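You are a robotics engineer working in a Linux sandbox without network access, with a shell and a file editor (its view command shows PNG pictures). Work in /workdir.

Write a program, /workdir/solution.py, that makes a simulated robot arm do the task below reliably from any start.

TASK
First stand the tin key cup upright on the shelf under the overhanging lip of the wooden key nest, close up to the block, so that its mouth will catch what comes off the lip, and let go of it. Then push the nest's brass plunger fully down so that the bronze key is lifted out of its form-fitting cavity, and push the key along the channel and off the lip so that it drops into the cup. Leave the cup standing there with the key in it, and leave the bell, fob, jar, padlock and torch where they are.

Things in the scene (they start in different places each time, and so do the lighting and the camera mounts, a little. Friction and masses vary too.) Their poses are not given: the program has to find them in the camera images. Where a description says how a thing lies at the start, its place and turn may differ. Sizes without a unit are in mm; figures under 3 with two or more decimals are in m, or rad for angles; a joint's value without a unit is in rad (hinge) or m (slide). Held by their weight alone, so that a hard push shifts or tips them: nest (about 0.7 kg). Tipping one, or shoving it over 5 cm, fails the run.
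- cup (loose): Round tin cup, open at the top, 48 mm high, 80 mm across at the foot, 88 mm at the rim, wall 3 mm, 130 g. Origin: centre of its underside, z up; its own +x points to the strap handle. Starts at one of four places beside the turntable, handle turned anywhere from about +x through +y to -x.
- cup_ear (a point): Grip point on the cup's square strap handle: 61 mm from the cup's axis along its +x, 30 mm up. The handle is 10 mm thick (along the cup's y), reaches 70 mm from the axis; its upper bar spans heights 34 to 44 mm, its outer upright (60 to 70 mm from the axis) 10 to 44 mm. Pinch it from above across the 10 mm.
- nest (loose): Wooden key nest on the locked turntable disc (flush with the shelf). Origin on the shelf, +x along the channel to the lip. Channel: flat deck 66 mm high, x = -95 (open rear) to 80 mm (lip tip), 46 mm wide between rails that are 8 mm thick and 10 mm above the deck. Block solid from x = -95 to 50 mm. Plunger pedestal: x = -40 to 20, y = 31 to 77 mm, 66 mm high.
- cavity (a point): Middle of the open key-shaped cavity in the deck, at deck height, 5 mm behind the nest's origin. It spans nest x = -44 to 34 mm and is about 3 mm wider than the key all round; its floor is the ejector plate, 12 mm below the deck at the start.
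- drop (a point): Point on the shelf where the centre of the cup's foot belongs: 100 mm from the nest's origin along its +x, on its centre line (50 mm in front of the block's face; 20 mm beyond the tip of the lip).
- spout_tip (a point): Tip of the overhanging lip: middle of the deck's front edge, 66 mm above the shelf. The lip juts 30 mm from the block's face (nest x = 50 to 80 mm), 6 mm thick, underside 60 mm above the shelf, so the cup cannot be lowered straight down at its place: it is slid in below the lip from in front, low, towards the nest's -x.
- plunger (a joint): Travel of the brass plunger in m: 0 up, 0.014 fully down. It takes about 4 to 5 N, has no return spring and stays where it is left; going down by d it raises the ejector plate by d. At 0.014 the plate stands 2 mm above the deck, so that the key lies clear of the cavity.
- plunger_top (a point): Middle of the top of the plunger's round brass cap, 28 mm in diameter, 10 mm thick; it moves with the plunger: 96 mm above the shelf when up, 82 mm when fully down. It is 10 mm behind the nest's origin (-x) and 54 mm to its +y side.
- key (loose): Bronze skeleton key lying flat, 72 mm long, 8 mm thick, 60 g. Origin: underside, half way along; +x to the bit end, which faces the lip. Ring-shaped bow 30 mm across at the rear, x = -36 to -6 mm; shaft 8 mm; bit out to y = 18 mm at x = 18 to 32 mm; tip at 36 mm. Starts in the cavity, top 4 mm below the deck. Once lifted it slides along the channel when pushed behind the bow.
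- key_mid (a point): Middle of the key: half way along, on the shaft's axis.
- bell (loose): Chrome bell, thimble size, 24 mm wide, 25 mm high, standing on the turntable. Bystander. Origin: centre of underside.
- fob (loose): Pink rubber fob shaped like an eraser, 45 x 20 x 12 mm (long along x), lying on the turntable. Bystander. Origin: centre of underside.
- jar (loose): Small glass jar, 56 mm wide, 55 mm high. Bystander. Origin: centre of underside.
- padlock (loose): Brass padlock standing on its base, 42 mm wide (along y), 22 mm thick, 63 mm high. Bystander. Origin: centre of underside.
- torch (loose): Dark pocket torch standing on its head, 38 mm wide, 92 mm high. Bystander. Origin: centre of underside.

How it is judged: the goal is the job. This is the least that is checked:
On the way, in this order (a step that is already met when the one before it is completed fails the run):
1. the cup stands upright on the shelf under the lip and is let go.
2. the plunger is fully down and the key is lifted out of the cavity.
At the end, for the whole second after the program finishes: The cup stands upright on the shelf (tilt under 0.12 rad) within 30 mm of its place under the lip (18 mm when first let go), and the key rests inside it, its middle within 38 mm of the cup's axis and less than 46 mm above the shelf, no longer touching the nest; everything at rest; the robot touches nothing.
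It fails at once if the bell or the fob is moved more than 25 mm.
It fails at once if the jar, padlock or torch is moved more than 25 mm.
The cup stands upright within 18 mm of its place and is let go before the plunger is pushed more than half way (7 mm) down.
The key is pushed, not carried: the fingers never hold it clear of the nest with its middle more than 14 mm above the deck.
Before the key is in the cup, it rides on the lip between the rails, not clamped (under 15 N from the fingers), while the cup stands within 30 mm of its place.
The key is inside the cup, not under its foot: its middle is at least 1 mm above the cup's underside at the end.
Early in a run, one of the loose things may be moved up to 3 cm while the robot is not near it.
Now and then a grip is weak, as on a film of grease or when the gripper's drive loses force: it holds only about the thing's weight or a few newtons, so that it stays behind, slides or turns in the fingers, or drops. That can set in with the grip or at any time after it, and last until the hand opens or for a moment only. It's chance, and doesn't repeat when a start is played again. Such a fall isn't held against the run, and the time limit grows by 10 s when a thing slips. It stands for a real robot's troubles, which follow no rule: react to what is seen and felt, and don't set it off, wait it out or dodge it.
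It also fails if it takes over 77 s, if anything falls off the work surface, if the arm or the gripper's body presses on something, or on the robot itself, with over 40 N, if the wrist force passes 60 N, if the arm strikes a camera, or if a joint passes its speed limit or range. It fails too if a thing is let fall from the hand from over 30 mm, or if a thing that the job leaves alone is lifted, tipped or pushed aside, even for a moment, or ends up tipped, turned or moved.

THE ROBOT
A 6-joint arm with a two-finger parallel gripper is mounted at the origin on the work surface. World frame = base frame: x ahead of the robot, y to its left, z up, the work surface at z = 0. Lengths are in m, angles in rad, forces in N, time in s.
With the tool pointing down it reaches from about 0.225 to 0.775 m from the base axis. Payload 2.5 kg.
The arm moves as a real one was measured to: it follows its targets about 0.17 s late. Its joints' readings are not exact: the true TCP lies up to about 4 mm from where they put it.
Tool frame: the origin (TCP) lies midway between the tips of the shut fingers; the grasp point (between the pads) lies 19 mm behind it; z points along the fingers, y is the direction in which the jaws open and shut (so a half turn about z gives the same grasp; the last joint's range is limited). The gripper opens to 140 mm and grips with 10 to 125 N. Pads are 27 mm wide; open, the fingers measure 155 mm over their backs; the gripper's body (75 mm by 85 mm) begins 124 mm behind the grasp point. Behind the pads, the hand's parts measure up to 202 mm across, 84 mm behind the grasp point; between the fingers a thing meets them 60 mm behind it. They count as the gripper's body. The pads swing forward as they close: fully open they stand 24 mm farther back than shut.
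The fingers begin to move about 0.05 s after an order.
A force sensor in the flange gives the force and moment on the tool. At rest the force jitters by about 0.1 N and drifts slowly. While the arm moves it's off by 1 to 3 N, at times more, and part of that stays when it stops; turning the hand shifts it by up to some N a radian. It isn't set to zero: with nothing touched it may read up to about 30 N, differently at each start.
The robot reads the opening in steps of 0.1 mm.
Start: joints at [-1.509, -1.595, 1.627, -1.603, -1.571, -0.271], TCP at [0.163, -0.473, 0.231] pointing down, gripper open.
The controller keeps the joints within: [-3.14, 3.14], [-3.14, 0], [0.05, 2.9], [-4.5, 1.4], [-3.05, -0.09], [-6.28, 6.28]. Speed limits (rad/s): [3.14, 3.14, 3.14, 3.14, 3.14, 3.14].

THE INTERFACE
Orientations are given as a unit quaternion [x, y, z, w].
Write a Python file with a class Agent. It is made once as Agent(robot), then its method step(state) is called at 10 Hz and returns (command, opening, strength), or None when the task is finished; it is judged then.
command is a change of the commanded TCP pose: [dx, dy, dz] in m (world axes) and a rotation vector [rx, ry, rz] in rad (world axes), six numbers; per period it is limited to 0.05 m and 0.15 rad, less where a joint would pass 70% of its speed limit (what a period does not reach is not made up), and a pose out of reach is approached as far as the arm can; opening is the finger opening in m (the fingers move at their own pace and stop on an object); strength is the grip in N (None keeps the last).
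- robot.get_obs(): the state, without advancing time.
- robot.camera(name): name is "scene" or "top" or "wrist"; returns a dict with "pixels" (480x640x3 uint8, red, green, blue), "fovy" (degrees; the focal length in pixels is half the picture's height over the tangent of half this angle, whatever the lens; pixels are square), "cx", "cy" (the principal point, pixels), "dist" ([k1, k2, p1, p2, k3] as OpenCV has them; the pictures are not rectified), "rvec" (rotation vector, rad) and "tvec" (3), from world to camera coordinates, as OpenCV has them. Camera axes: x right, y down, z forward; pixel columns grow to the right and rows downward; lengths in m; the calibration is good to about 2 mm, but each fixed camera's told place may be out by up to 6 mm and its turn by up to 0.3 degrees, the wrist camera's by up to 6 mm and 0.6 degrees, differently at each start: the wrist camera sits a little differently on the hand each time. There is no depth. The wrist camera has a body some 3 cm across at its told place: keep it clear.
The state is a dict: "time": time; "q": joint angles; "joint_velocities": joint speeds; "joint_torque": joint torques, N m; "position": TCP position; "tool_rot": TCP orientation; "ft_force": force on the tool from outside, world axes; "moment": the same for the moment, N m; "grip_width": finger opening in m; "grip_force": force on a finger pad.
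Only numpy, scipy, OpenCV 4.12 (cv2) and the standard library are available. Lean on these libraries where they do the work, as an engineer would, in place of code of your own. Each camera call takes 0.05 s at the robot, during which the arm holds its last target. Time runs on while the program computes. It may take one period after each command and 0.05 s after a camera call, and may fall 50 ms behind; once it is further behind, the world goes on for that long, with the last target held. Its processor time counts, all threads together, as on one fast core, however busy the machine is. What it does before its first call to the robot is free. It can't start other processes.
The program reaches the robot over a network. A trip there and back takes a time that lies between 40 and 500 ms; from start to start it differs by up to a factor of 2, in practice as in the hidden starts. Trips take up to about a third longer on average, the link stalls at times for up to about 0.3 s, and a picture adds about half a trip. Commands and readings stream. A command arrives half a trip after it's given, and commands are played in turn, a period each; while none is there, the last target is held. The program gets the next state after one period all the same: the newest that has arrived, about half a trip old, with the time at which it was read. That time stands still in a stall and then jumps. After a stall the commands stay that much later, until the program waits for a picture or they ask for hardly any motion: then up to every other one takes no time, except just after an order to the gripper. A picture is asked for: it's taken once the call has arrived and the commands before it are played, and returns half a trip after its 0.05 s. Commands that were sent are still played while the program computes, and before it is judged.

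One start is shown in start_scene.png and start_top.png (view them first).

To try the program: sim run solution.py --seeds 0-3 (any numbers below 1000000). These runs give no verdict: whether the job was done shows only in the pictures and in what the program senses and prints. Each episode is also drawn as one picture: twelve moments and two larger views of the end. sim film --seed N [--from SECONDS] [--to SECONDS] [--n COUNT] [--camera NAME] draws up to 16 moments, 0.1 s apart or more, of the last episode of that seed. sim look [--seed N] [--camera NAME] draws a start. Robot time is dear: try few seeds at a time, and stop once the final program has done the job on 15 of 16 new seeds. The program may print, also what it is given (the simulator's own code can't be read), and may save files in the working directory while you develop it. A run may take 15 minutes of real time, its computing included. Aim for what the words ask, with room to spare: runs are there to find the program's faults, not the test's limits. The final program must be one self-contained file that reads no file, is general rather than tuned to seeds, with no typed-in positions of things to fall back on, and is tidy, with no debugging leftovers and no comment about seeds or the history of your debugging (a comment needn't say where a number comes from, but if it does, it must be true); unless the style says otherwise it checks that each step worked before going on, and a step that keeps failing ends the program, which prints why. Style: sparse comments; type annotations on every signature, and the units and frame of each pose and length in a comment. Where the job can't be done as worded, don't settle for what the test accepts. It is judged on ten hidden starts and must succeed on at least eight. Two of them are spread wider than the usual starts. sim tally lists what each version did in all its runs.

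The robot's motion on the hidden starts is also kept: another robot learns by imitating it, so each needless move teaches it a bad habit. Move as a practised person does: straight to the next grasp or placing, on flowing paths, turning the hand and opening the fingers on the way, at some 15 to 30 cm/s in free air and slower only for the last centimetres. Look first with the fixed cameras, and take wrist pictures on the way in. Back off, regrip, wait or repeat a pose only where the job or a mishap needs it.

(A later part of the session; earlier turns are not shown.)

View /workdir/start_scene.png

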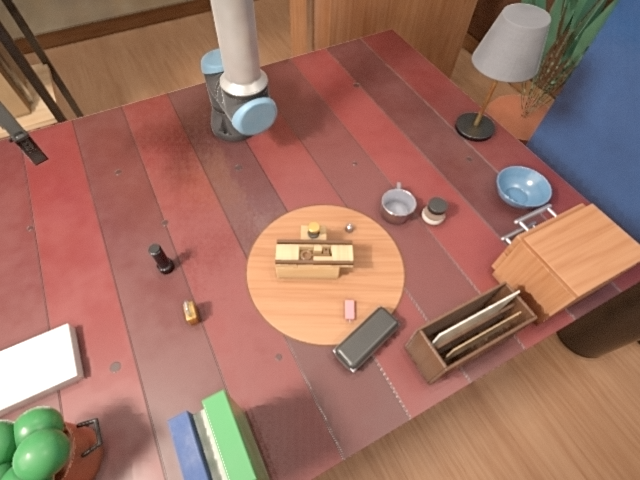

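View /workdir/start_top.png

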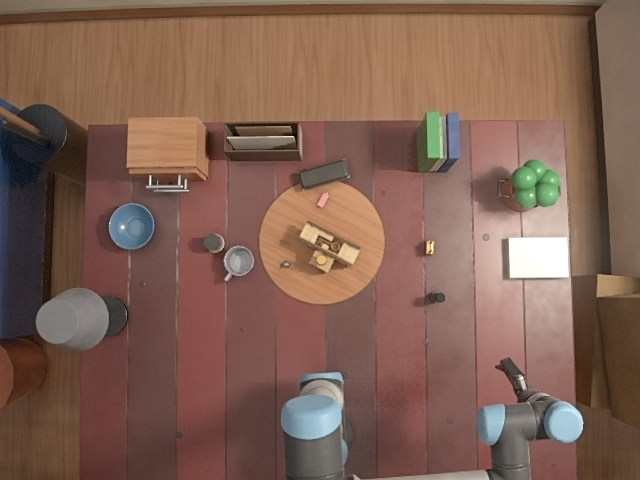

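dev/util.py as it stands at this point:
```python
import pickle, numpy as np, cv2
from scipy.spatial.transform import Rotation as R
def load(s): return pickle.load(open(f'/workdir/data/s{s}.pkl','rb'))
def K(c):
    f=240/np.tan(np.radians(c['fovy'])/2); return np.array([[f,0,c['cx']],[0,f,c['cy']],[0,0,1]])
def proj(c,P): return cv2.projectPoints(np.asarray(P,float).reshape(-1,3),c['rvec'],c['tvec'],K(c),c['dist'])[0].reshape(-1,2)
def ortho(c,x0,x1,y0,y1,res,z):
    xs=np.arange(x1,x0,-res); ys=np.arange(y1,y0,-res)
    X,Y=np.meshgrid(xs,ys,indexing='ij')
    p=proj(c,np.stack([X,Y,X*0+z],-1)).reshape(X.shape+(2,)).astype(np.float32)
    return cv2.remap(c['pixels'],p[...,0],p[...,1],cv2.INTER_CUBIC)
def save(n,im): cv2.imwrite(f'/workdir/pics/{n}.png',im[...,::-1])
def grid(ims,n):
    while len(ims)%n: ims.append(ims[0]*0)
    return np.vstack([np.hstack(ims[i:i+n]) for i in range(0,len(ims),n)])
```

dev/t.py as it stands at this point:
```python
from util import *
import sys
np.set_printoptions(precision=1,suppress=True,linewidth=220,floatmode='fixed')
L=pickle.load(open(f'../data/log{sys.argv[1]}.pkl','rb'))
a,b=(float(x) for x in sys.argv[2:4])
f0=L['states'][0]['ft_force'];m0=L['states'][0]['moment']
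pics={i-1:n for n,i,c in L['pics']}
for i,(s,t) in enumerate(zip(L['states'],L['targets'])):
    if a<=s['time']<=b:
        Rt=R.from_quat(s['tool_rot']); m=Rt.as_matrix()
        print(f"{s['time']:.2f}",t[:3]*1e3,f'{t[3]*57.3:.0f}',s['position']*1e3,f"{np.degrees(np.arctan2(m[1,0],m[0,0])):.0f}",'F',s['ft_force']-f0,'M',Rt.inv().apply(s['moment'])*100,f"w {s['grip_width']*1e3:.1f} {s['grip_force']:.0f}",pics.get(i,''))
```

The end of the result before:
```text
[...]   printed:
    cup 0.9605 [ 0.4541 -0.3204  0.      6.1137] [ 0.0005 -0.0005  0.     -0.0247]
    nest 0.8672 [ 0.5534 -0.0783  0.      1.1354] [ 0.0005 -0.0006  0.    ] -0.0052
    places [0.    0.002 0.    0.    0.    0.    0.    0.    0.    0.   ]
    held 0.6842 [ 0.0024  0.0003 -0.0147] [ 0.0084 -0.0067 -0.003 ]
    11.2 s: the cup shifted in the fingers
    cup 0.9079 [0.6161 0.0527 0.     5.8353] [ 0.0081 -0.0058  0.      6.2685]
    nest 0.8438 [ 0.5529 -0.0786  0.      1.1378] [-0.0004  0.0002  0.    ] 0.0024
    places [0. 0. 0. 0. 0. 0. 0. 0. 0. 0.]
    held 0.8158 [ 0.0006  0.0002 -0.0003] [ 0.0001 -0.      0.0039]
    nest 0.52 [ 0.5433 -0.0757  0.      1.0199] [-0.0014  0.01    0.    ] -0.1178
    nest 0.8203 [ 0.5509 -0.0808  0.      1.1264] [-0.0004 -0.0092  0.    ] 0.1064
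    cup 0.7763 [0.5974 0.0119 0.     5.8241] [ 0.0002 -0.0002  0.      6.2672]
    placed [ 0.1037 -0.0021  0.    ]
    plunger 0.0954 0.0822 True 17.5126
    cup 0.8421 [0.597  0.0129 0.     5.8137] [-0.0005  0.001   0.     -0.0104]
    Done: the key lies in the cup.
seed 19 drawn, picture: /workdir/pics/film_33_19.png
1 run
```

```bash
cd /workdir/dev; cat > w.py <<'E'
from util import *
import sys
ims=[]
for s in sys.argv[1:]:
    L=pickle.load(open(f'../data/log{s}.pkl','rb'))
    w=[(L['states'][i-1]['time'],c['pixels'].copy()) for n,i,c in L['pics'][3:] if n=='wrist']
    for t,im in (w[1],w[-3],w[-1]):
        cv2.putText(im,f"{s}: {t:.1f}",(5,20),0,.7,(0,255,0),2); ims.append(im)
save('o1',grid(ims,3))
E
python3 w.py 1 4 15 19; python3 t.py 4 4.8 9.0; python3 t.py 19 4.5 11.3
```

View /workdir/pics/o1.png

```text
4.88 [436.3 337.1  59.7] -208 [425.1 340.8  63.5] 152 F [3.2 4.4 0.2] M [-3.0 20.2 -5.3] w 28.1 0 
4.98 [442.0 335.2  51.5] -208 [425.9 340.6  62.4] 152 F [2.7 4.6 0.5] M [-2.4 23.2 -5.6] w 28.1 0 
5.08 [443.9 334.5  38.0] -208 [429.4 339.6  61.6] 152 F [ 2.8  6.0 -0.1] M [-2.7 26.3 -4.4] w 28.1 0 
5.18 [444.1 334.4  27.0] -208 [435.3 337.7  58.4] 152 F [3.4 4.6 0.7] M [-2.5 18.9 -4.7] w 28.1 0 
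5.28 [444.2 334.4  19.3] -208 [440.3 336.0  50.6] 152 F [3.3 4.3 1.5] M [-3.4 14.0 -4.8] w 28.1 0 
5.38 [444.2 334.4  14.6] -208 [442.8 335.0  39.8] 152 F [2.7 4.8 0.3] M [-5.0 16.5 -6.0] w 28.1 0 
5.48 [444.2 334.4  13.0] -208 [443.7 334.6  29.5] 152 F [ 3.9  4.1 -0.2] M [-4.4 17.6 -3.5] w 28.1 0 
5.58 [444.2 334.4  13.0] -208 [444.0 334.5  21.7] 152 F [4.0 5.2 0.4] M [-4.3 18.0 -6.2] w 28.1 0 
5.68 [444.2 334.4  13.0] -208 [444.1 334.4  16.6] 152 F [3.4 4.9 0.2] M [-2.2 19.8 -6.0] w 28.1 0 
5.78 [444.2 334.4  13.0] -208 [444.1 334.4  14.3] 152 F [2.8 4.3 0.4] M [-3.5 19.4 -4.5] w 28.1 0 scene
6.09 [444.4 334.1  16.2] -208 [444.3 334.5  13.3] 152 F [2.2 3.8 5.2] M [38.0 53.4 -9.9] w 8.9 29 
6.19 [448.0 329.5  23.3] -207 [444.3 334.5  13.3] 152 F [1.6 3.6 5.2] M [ 40.1  55.0 -10.7] w 8.9 29 
6.29 [457.0 317.8  27.7] -206 [444.2 334.3  13.9] 152 F [ 2.9  4.3 -1.1] M [-1.4 10.7 -4.9] w 8.9 28 
6.39 [470.2 300.6  29.0] -204 [445.1 332.9  16.9] 153 F [ 2.8  4.3 -1.5] M [-4.7 20.0 -3.8] w 8.9 28 
6.49 [484.7 281.6  29.0] -203 [449.2 327.9  22.0] 153 F [ 2.8  5.7 -1.3] M [-8.4 26.5 -4.6] w 8.9 28 
6.59 [499.3 262.6  29.0] -201 [457.6 317.3  26.0] 154 F [ 1.7  5.4 -1.1] M [-9.7 25.0 -4.6] w 8.9 28 
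6.69 [513.7 243.6  29.0] -199 [469.5 302.1  28.0] 156 F [ 3.0  4.7 -1.6] M [-7.3 20.7 -4.6] w 8.9 28 
6.79 [528.2 224.6  29.0] -197 [483.2 284.4  28.7] 157 F [ 2.7  4.6 -3.1] M [-12.2 -14.6  -1.7] w 9.0 25 
6.89 [542.6 205.5  29.0] -196 [497.4 265.8  28.9] 159 F [ 3.2  5.7 -0.1] M [-9.7 20.1 -4.3] w 9.6 11 
6.99 [557.0 186.5  29.0] -194 [511.8 246.9  28.9] 161 F [ 4.2  5.3 -0.2] M [-10.2  23.6  -4.7] w 9.6 10 
7.09 [571.4 167.4  29.0] -192 [526.3 227.9  28.9] 162 F [ 2.3  4.4 -1.2] M [-9.4 22.7 -6.9] w 9.6 10 
7.19 [585.8 148.2  29.0] -190 [540.7 208.9  29.0] 164 F [ 2.5  4.3 -1.0] M [-10.0  21.2  -4.8] w 9.6 10 
7.29 [600.1 129.1  29.0] -188 [555.1 189.9  29.0] 166 F [ 3.9  4.8 -0.1] M [-11.0  17.9  -5.6] w 9.6 10 
7.39 [614.1 110.2  29.0] -187 [569.5 170.8  29.0] 168 F [ 2.3  4.4 -0.5] M [-14.8  25.3  -5.7] w 8.7 32 
7.49 [625.5  94.8  29.0] -185 [583.8 151.7  29.0] 170 F [ 1.5  5.1 -0.0] M [-15.2  26.0  -6.4] w 8.7 32 
7.59 [633.7  83.8  29.0] -184 [598.1 132.6  29.0] 171 F [1.1 4.5 0.4] M [-14.0  25.0  -4.2] w 8.7 32 
7.69 [638.2  77.6  29.0] -183 [611.5 114.4  29.0] 173 F [2.9 5.0 0.7] M [-10.6  20.9  -3.8] w 8.7 32 
7.79 [640.2  74.9  29.0] -183 [622.7  99.0  29.0] 175 F [ 3.7  4.3 -0.1] M [-9.5 21.4 -5.9] w 8.7 32 
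7.89 [640.2  74.9  29.0] -183 [631.0  87.6  29.0] 176 F [ 3.3  4.9 -0.6] M [-10.2  20.7  -5.8] w 8.7 32 wrist
8.14 [640.2  74.9  28.0] -183 [639.4  75.9  28.9] 177 F [2.3 4.7 0.1] M [-15.5  30.1  -4.8] w 8.7 32 
8.24 [640.2  74.9  27.0] -183 [639.9  75.3  29.0] 177 F [ 2.4  5.5 -0.2] M [-21.6  29.2  -4.6] w 8.7 32 
8.34 [640.2  74.9  26.7] -183 [640.1  75.1  28.7] 177 F [1.8 5.5 0.4] M [-25.6  33.7  -3.9] w 8.7 32 
8.44 [640.2  74.9  26.7] -183 [640.3  75.0  28.2] 177 F [2.9 6.3 2.9] M [-28.8  26.9  -4.8] w 8.7 32 
8.53 [640.2  74.9  26.7] -183 [640.5  75.0  27.7] 177 F [3.5 5.5 4.5] M [-32.2  22.7  -3.2] w 8.7 33 
8.64 [640.2  74.9  29.6] -183 [640.2  74.9  27.0] 177 F [ 2.6  4.1 -0.2] M [-9.9 17.9 -7.1] w 27.1 0 
8.74 [640.2  74.9  38.2] -183 [640.2  74.9  26.8] 177 F [ 2.5  4.3 -0.4] M [-10.2  18.3  -6.7] w 28.1 0 
8.84 [640.0  75.2  50.9] -183 [640.1  74.9  27.4] 177 F [ 2.2  4.0 -0.6] M [-7.1 18.6 -6.3] w 28.1 0 
8.94 [639.2  76.4  59.5] -183 [640.0  74.9  30.9] 177 F [ 2.4  4.4 -1.5] M [-7.3 19.0 -6.8] w 28.1 0 
4.78 [ 516.2 -331.0   13.0] -190 [ 516.3 -331.1   13.1] 170 F [ 0.2 -0.8  0.7] M [  1.6 -16.5  11.4] w 9.7 9 
4.88 [ 516.2 -331.0   13.0] -190 [ 516.3 -331.1   13.1] 170 F [ 0.5 -0.6  0.8] M [  0.6 -15.2  10.6] w 9.7 9 
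4.97 [ 516.2 -331.0   13.0] -190 [ 516.3 -331.1   13.1] 170 F [ 0.6 -0.8  1.5] M [  1.1 -14.5  12.2] w 9.7 9 
5.08 [ 516.2 -331.0   13.0] -190 [ 516.3 -331.1   13.1] 170 F [ 0.6 -0.7  0.7] M [  0.9 -15.6  10.9] w 9.7 9 
5.17 [ 516.2 -331.0   13.0] -190 [ 516.3 -331.1   13.1] 170 F [ 0.4 -0.9  0.8] M [  0.4 -14.9  10.0] w 9.7 9 
5.27 [ 516.2 -331.0   13.0] -190 [ 516.3 -331.1   13.1] 170 F [ 0.6 -1.0  1.0] M [  2.2 -15.9  11.3] w 9.7 9 
5.37 [ 516.2 -331.0   13.0] -190 [ 516.3 -331.1   13.1] 170 F [ 0.9 -0.9  1.1] M [  2.5 -15.5  11.8] w 9.7 9 
5.47 [ 515.2 -330.8   16.2] -190 [ 516.3 -331.1   13.1] 170 F [ 0.4 -1.2  1.0] M [  1.4 -15.8  11.0] w 9.7 9 
5.58 [ 506.7 -329.0   21.7] -190 [ 516.3 -331.1   13.1] 170 F [ 0.5 -0.9  0.6] M [  1.8 -16.1  11.7] w 9.7 9 
5.67 [ 490.4 -324.9   25.8] -190 [ 515.9 -330.9   13.8] 170 F [ 0.5 -1.3 -1.2] M [  2.2 -19.2  12.2] w 9.7 9 
5.78 [ 467.9 -318.2   28.5] -191 [ 513.1 -330.3   16.6] 170 F [ 1.2 -1.8 -2.3] M [  0.3 -26.8  12.4] w 9.7 9 
5.88 [ 444.6 -309.8   29.9] -191 [ 504.9 -328.5   20.9] 170 F [ 0.9 -0.6 -1.7] M [  3.3 -29.4  13.4] w 9.7 9 
5.97 [ 422.1 -299.3   30.7] -192 [ 489.9 -324.7   24.9] 170 F [ 0.8 -0.9 -0.7] M [  4.2 -27.5  12.1] w 9.7 9 
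6.08 [ 401.5 -285.5   31.3] -192 [ 469.9 -318.8   27.9] 169 F [ 1.0 -1.0 -1.8] M [  5.2 -21.5  11.0] w 9.7 9 
6.17 [ 385.0 -267.0   32.0] -193 [ 449.6 -311.4   29.6] 169 F [ 1.4 -1.6 -2.6] M [  5.9 -15.6  10.9] w 9.7 8 
6.28 [ 374.6 -244.5   32.8] -194 [ 425.8 -300.2   30.9] 168 F [ 0.1 -1.4 -2.4] M [ 5.0 -4.2  9.8] w 9.7 8 
6.38 [ 370.3 -220.1   33.7] -194 [ 406.5 -287.0   31.7] 168 F [ 1.4 -2.9 -1.0] M [14.3 -9.5 10.6] w 9.7 8 
6.47 [ 370.6 -195.3   34.8] -195 [ 390.6 -269.6   32.5] 167 F [ 0.9 -1.3 -1.4] M [14.1 -5.5  8.6] w 9.7 8 
6.57 [ 373.7 -170.7   36.0] -195 [ 380.3 -250.4   33.1] 167 F [-1.6 -0.7 -0.3] M [13.3 -0.1 11.3] w 9.6 9 
6.67 [ 378.7 -146.4   37.3] -196 [ 374.0 -225.1   34.0] 166 F [ 0.8 -1.9 -1.5] M [ 9.6 -2.0  9.4] w 9.6 9 
6.78 [ 385.4 -122.5   38.8] -196 [ 372.6 -201.8   34.8] 165 F [-0.1 -1.6 -0.6] M [ 9.2 -5.1 11.1] w 9.6 9 
6.88 [393.7 -99.1  40.4] -197 [ 374.5 -178.2   35.8] 165 F [-0.5 -0.2 -2.6] M [ 7.8 -5.0  9.5] w 9.6 9 
6.97 [403.5 -76.3  42.1] -197 [ 378.2 -156.2   36.9] 164 F [ 1.4 -2.1 -2.0] M [ 6.2 -2.1 10.9] w 9.6 9 
7.08 [414.8 -54.2  43.9] -198 [ 384.7 -130.4   38.4] 164 F [ 0.1 -2.1 -1.0] M [ 7.3 -6.1 10.2] w 9.6 9 
7.17 [427.5 -33.0  45.8] -198 [ 392.4 -107.1   39.9] 164 F [-0.4 -1.1 -1.7] M [  1.7 -12.6  13.3] w 8.6 33 
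7.28 [441.8 -12.8  47.8] -199 [401.6 -84.3  41.5] 163 F [ 0.6 -1.2 -3.0] M [ -1.9 -11.2  11.8] w 8.6 33 
7.37 [457.9   6.1  49.6] -199 [411.4 -64.0  43.2] 163 F [-0.3 -1.3 -2.4] M [ -1.1 -12.5  12.3] w 8.6 33 
7.47 [475.8  23.2  51.3] -200 [424.5 -40.8  45.3] 162 F [-0.2 -1.6 -1.8] M [-0.4 -9.5 12.6] w 8.6 33 
7.58 [495.4  38.4  52.6] -200 [438.3 -20.5  47.3] 162 F [-0.2 -0.7 -3.0] M [ -1.5 -11.7  12.3] w 8.6 33 
7.67 [516.6  51.5  53.5] -201 [452.5  -2.9  49.1] 161 F [-0.8 -1.0 -2.4] M [ -2.1 -10.5  12.6] w 8.6 33 
7.77 [539.3  61.6  53.7] -201 [469.6  14.7  50.8] 161 F [-0.5 -1.9 -2.5] M [-2.4 -9.7 12.0] w 8.6 33 
7.88 [563.4  67.4  52.7] -202 [490.0  31.9  52.4] 160 F [-0.6 -1.0 -1.8] M [ -3.4 -10.1  11.8] w 8.6 33 
7.97 [588.0  67.7  50.1] -203 [510.6  45.5  53.5] 160 F [-0.3 -1.5 -2.5] M [ -3.2 -11.6  12.1] w 8.6 33 
8.07 [611.9  62.4  46.0] -203 [532.7  56.3  53.8] 159 F [-0.2 -1.2 -1.9] M [-6.8 -8.8 11.9] w 8.6 33 
8.18 [634.0  52.7  40.8] -204 [556.2  63.2  53.1] 158 F [ 0.1 -0.8 -0.7] M [ -8.6 -10.6  11.4] w 8.6 33 
8.28 [651.2  42.1  35.9] -205 [580.3  65.3  50.9] 158 F [-0.5 -0.2 -1.5] M [-11.1 -11.8  12.3] w 8.6 33 
8.38 [662.5  33.6  32.2] -205 [604.0  62.1  47.3] 157 F [-0.2 -0.0 -2.1] M [-11.0 -13.8  10.1] w 8.6 33 
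8.47 [668.1  29.0  30.2] -205 [625.9  54.8  42.7] 156 F [ 1.0 -0.6 -1.7] M [ -7.6 -21.7  11.2] w 8.6 33 
8.57 [671.4  26.1  29.0] -205 [643.8  45.6  38.0] 156 F [ 0.0 -0.5  4.0] M [-6.2 58.7 14.5] w 8.6 33 
8.68 [671.4  26.1  27.4] -205 [656.7  37.4  34.1] 155 F [-0.2 -1.1  4.1] M [-5.5 56.7 10.3] w 8.6 33 wrist
8.93 [671.4  26.1  26.7] -205 [670.2  27.2  29.5] 155 F [-1.0  0.2  2.9] M [-4.0 63.6 12.6] w 8.6 33 
9.03 [671.4  26.1  26.7] -205 [671.1  26.5  28.8] 155 F [-1.5  0.0  3.5] M [-6.0 66.9 12.1] w 8.6 33 
9.12 [671.4  26.1  26.0] -205 [671.4  26.3  28.0] 155 F [-0.4 -0.9  3.6] M [-7.4 36.4 12.7] w 8.6 33 
9.23 [671.4  26.1  25.4] -205 [671.6  26.2  27.4] 155 F [ 0.3 -0.8  4.2] M [-9.4 19.5 13.2] w 8.6 33 
9.33 [671.4  26.1  25.1] -205 [671.7  26.1  27.1] 155 F [ 0.5 -1.2  4.0] M [-7.2  0.1 16.2] w 8.6 33 
9.43 [671.4  26.1  24.6] -205 [671.8  26.1  26.6] 155 F [ 1.1 -1.6  3.8] M [-3.7 -1.1 11.9] w 8.6 33 
9.53 [671.4  26.1  24.0] -205 [671.8  26.0  26.0] 155 F [ 0.9 -1.1  3.6] M [ 0.0 -0.4 12.4] w 8.6 33 
9.63 [671.4  26.1  23.6] -205 [671.8  26.0  25.6] 155 F [ 0.8 -0.9  4.2] M [-0.3 -1.1 11.7] w 8.6 33 
9.72 [671.4  26.1  23.2] -205 [671.8  26.0  25.2] 155 F [ 0.8 -0.8  4.4] M [ 0.2 -1.4 12.0] w 8.6 33 
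9.83 [671.4  26.1  22.6] -205 [671.8  26.0  24.6] 155 F [ 1.1 -1.1  4.5] M [-0.1  1.7 11.9] w 8.6 33 
9.93 [671.4  26.1  22.2] -205 [671.8  26.0  24.2] 155 F [ 1.3 -0.9  4.1] M [-0.5 -0.1 10.1] w 8.6 33 
10.03 [671.4  26.1  21.7] -205 [671.8  26.0  23.7] 155 F [ 1.1 -1.2  4.1] M [-2.2 -0.2 10.1] w 8.6 33 
10.13 [671.4  26.1  21.2] -205 [671.8  26.0  23.2] 155 F [ 1.5 -1.8  4.3] M [-2.2  0.6 10.3] w 8.6 33 
10.23 [671.4  26.1  20.7] -205 [671.8  26.0  22.7] 155 F [ 1.2 -2.0  4.6] M [ 0.9  1.3 11.5] w 8.6 33 
10.33 [671.4  26.1  20.3] -205 [671.8  26.0  22.3] 155 F [ 1.3 -1.7  4.1] M [ 1.5 -0.6 11.0] w 8.6 33 
10.43 [671.4  26.1  19.8] -205 [671.8  26.0  21.8] 155 F [ 1.2 -1.8  4.0] M [-0.4  0.0 10.7] w 8.6 33 
10.53 [671.4  26.1  19.3] -205 [671.8  26.0  21.3] 155 F [ 1.4 -1.1  3.6] M [ 1.0 -0.3  9.4] w 8.6 33 
10.63 [671.4  26.1  18.9] -205 [671.8  26.0  20.9] 155 F [ 0.6 -1.3  4.0] M [ 0.6 -0.7 11.7] w 8.6 33 
10.73 [671.4  26.1  18.4] -205 [671.8  26.0  20.4] 155 F [ 1.2 -1.4  4.1] M [ 2.6 -0.1 10.2] w 8.6 33 
10.82 [671.4  26.1  18.0] -205 [671.8  26.0  20.0] 155 F [ 0.6 -1.4  3.6] M [2.5 1.5 9.5] w 8.6 33 
10.93 [671.4  26.1  17.5] -205 [671.8  26.0  19.5] 155 F [ 1.1 -1.3  4.2] M [4.7 0.2 9.3] w 8.6 33 
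11.03 [671.4  26.1  17.5] -205 [671.8  26.0  19.3] 155 F [-2.1 -0.9 10.4] M [33.9 96.2  7.9] w 8.6 34 
11.12 [671.4  26.1  17.5] -205 [671.9  26.0  19.2] 155 F [-2.9 -0.5 14.0] M [ 41.5 126.9   5.9] w 8.6 34 
11.23 [671.4  26.1  20.9] -205 [671.5  26.1  18.0] 155 F [ 0.0 -1.0 -0.3] M [ 0.6 -5.9 11.5] w 26.2 0
```

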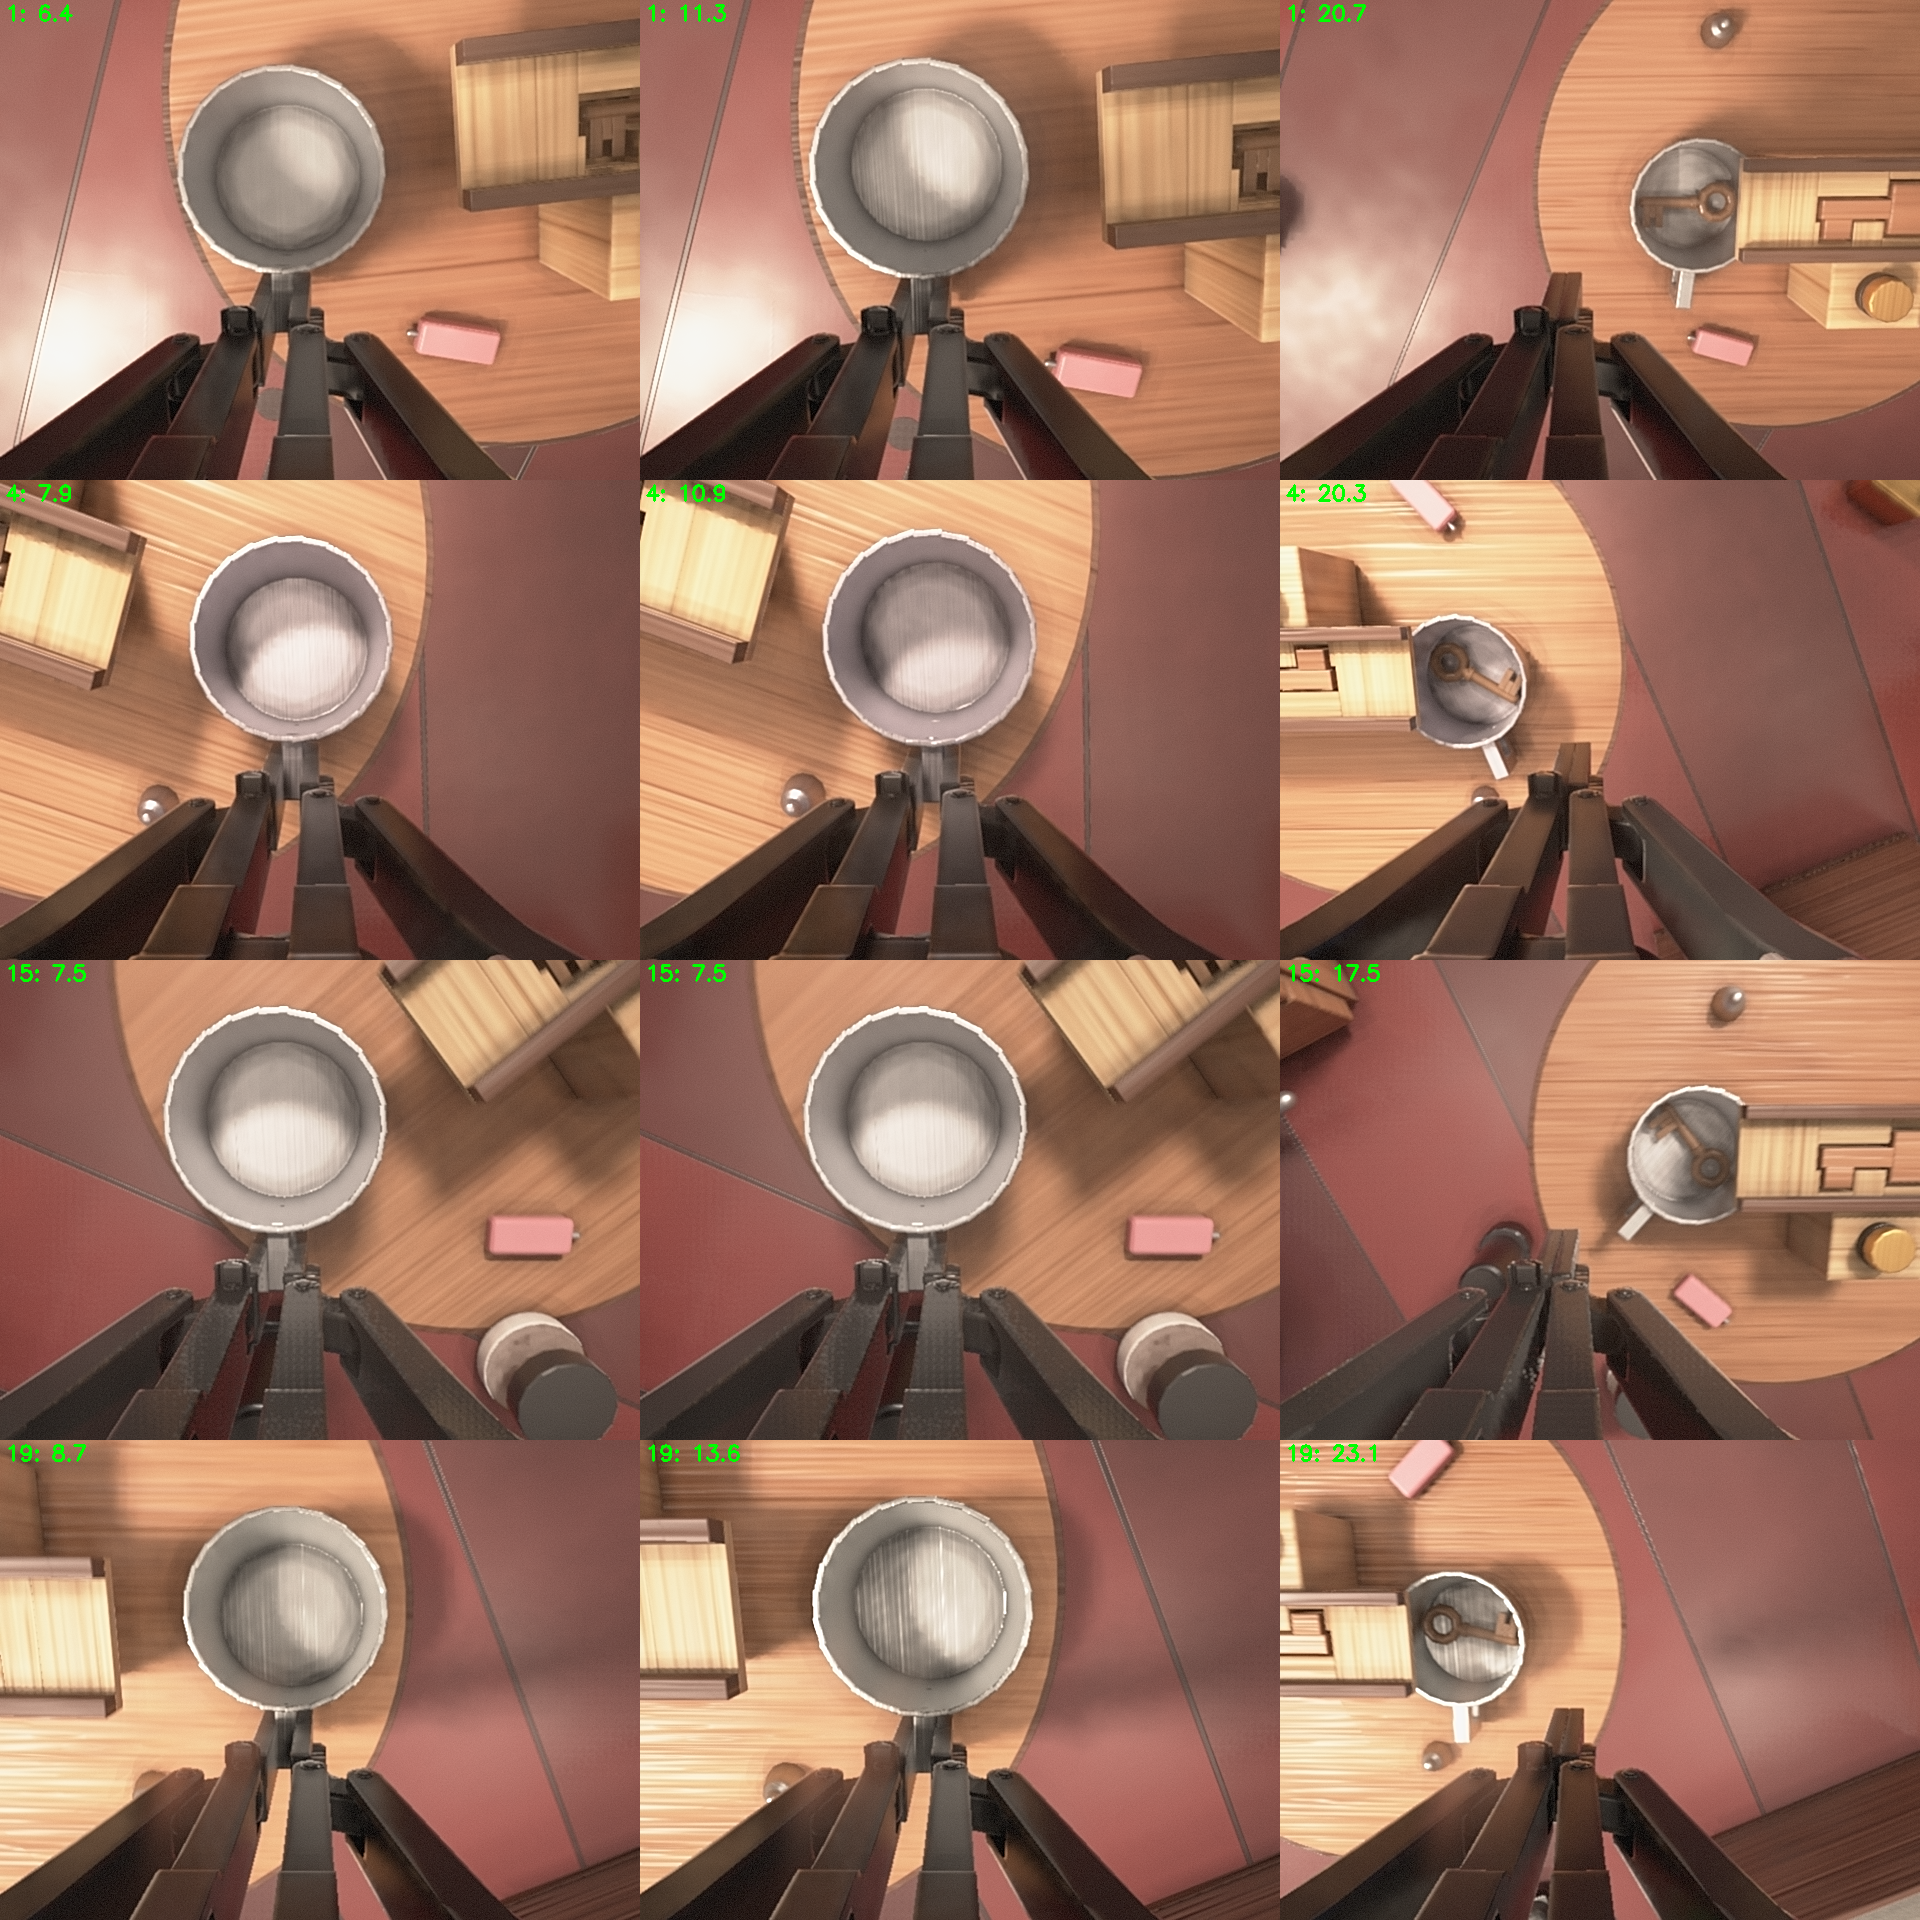

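```bash
cd /workdir/dev; python3 t.py 1 3.4 7.2 | cut -c1-150; python3 t.py 15 4.5 8 | awk '{print $1,$(NF-2),$(NF-1),$NF}' | tr '\n' ';'
```

```text
3.45 [ 427.4 -282.7   13.0] -30 [ 427.3 -282.6   21.5] -30 F [1.4 3.0 0.6] M [ 0.1 -1.7  0.1] w 28.1 0 
3.55 [ 427.4 -282.7   13.0] -30 [ 427.4 -282.7   16.6] -30 F [ 2.4  3.4 -0.5] M [ 1.1 -1.4 -0.5] w 28.1 0 
3.65 [ 427.4 -282.7   13.0] -30 [ 427.3 -282.6   14.1] -30 F [ 1.7  2.6 -0.5] M [ 2.0 -1.1 -1.0] w 28.1 0 scene
4.11 [ 427.0 -282.1   16.3] -30 [ 427.5 -282.8   13.2] -30 F [1.6 3.6 2.3] M [  7.5 -16.5  -1.7] w 8.9 28 
4.21 [ 423.0 -275.8   22.8] -30 [ 427.5 -282.8   13.2] -30 F [1.5 3.2 1.6] M [ 8.4 -8.4 -0.6] w 8.9 28 
4.31 [ 414.2 -261.9   26.9] -28 [ 427.2 -282.4   14.0] -30 F [ 2.0  2.5 -1.6] M [0.4 4.5 0.6] w 8.9 28 
4.41 [ 401.9 -242.4   28.7] -26 [ 425.7 -280.2   17.3] -30 F [ 1.7  1.6 -0.7] M [-7.7 11.6  0.3] w 8.9 28 
4.51 [ 388.9 -221.5   29.0] -23 [ 421.3 -273.2   22.1] -29 F [ 2.5  1.2 -1.0] M [-9.9 12.9  2.8] w 8.9 27 
4.61 [ 376.1 -200.5   29.0] -21 [ 413.1 -260.1   26.0] -28 F [2.8 1.2 0.2] M [-11.1  10.2   2.3] w 8.9 27 
4.71 [ 363.7 -179.2   29.1] -18 [ 402.0 -242.3   28.2] -26 F [ 3.3  0.5 -1.6] M [-6.5  2.2  0.9] w 8.9 27 
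4.81 [ 351.9 -157.7   29.1] -16 [ 389.8 -222.4   29.1] -23 F [ 1.8  3.0 -0.1] M [ 3.9 -6.3  0.7] w 8.9 27 
4.91 [ 341.1 -135.6   29.2] -13 [ 377.9 -202.5   29.5] -21 F [ 1.4  1.9 -1.4] M [-5.1 -0.5  4.1] w 8.9 27 
5.01 [ 331.6 -112.9   29.4] -10 [ 365.9 -181.8   29.6] -18 F [ 1.4  2.7 -0.4] M [-5.0 -2.1  2.1] w 8.9 27 
5.11 [324.5 -89.4  29.7] -7 [ 354.3 -160.4   29.7] -16 F [ 1.9  2.9 -0.4] M [-5.0 -2.6  3.2] w 8.9 27 
5.21 [321.4 -65.1  30.3] -4 [ 343.6 -138.4   29.8] -13 F [ 2.2  3.2 -0.9] M [-4.6 -4.3 -0.2] w 8.9 27 
5.31 [324.8 -40.9  31.1] -1 [ 334.4 -115.7   29.9] -11 F [ 1.0  3.4 -0.7] M [-5.4 -6.0  3.1] w 8.9 27 
5.41 [336.2 -19.6  31.8] 3 [327.7 -92.3  30.1] -8 F [ 0.3  2.4 -1.8] M [ -5.9 -10.5   4.1] w 8.9 27 
5.51 [353.9  -2.6  32.4] 6 [325.0 -68.5  30.5] -5 F [ 0.9  3.6 -0.5] M [ -5.2 -17.6   1.4] w 8.9 27 
5.61 [375.5   9.0  32.5] 9 [328.3 -45.5  31.1] -1 F [ 0.4  4.6 -1.2] M [ -0.6 -21.2   4.3] w 8.9 27 
5.71 [398.9  16.5  32.1] 11 [338.1 -25.0  31.9] 2 F [-0.1  4.0 -2.5] M [  4.9 -20.8   4.6] w 8.9 27 
5.81 [423.0  21.5  31.5] 14 [353.8  -8.3  32.7] 5 F [-0.4  4.4 -1.3] M [  9.3 -18.3   3.7] w 8.9 27 
5.91 [447.1  24.8  30.8] 16 [373.6   4.2  33.0] 8 F [-0.3  6.4 -1.2] M [  8.1 -13.3   1.0] w 8.9 27 
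6.01 [467.2  26.8  30.0] 18 [395.9  12.9  32.9] 11 F [ 0.3  5.2 -0.0] M [  4.2 -10.9   0.2] w 8.9 27 
6.11 [481.5  27.8  29.5] 19 [419.4  18.9  32.4] 13 F [-0.0  6.4 -0.5] M [ 6.2 -8.3  0.7] w 8.9 27 
6.21 [488.7  28.2  29.2] 20 [442.3  22.9  31.6] 16 F [0.5 5.8 0.6] M [ 4.6 -0.5 -0.8] w 8.9 27 
6.31 [493.4  28.5  29.0] 20 [461.9  25.5  30.7] 17 F [ 1.3  5.1 -0.6] M [ 2.2  2.4 -0.3] w 8.9 27 
6.40 [493.4  28.5  27.5] 20 [475.4  26.9  30.0] 19 F [0.7 6.3 0.4] M [1.1 2.4 0.4] w 8.9 27 wrist
6.64 [493.4  28.5  25.9] 20 [491.5  28.3  29.1] 20 F [0.8 5.5 0.1] M [ 1.2 -4.6 -1.1] w 8.9 27 
6.74 [493.4  28.5  25.4] 20 [492.8  28.4  28.5] 20 F [0.4 5.3 0.3] M [ 1.2 -7.3  0.1] w 8.9 27 
6.84 [493.4  28.5  25.4] 20 [493.1  28.5  27.4] 20 F [ 0.2  5.8 -0.5] M [ 3.8 -9.9 -0.6] w 8.9 27 
6.94 [493.4  28.5  24.4] 20 [493.2  28.5  26.2] 20 F [ 1.1  6.1 -0.1] M [ 1.0 -8.9 -0.0] w 8.9 27 
7.04 [493.4  28.5  23.6] 20 [493.3  28.5  25.6] 20 F [ 1.1  5.7 -0.0] M [ 1.3 -8.5  1.6] w 8.9 27 
7.14 [493.4  28.5  23.2] 20 [493.3  28.5  25.2] 20 F [0.9 5.4 0.3] M [ 2.8 -8.6  0.8] w 8.9 27 
4.55 w 8.9 28;4.65 w 8.9 28;4.75 w 8.9 28;4.85 w 8.9 28;4.95 w 8.9 28;5.05 w 8.9 28;5.15 w 8.9 28;5.25 w 8.9 28;5.35 w 8.9 28;5.45 w 8.9 28;5.55 w 8.9 28;5.65 w 8.9 28;5.75 w 8.9 28;5.85 w 8.9 28;5.95 w 8.9 28;6.05 w 8.9 28;6.15 w 8.9 28;6.25 w 8.9 28;6.35 w 8.9 28;6.45 w 8.9 28;6.55 w 8.9 28;6.57 w 8.9 28;6.57 w 8.9 28;6.85 w 8.9 28;6.95 w 8.9 28;7.05 w 8.9 28;7.15 w 8.9 28;7.25 w 8.9 28;7.35 w 8.9 28;7.44 w 8.9 28;7.55 8.9 28 wrist;
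```

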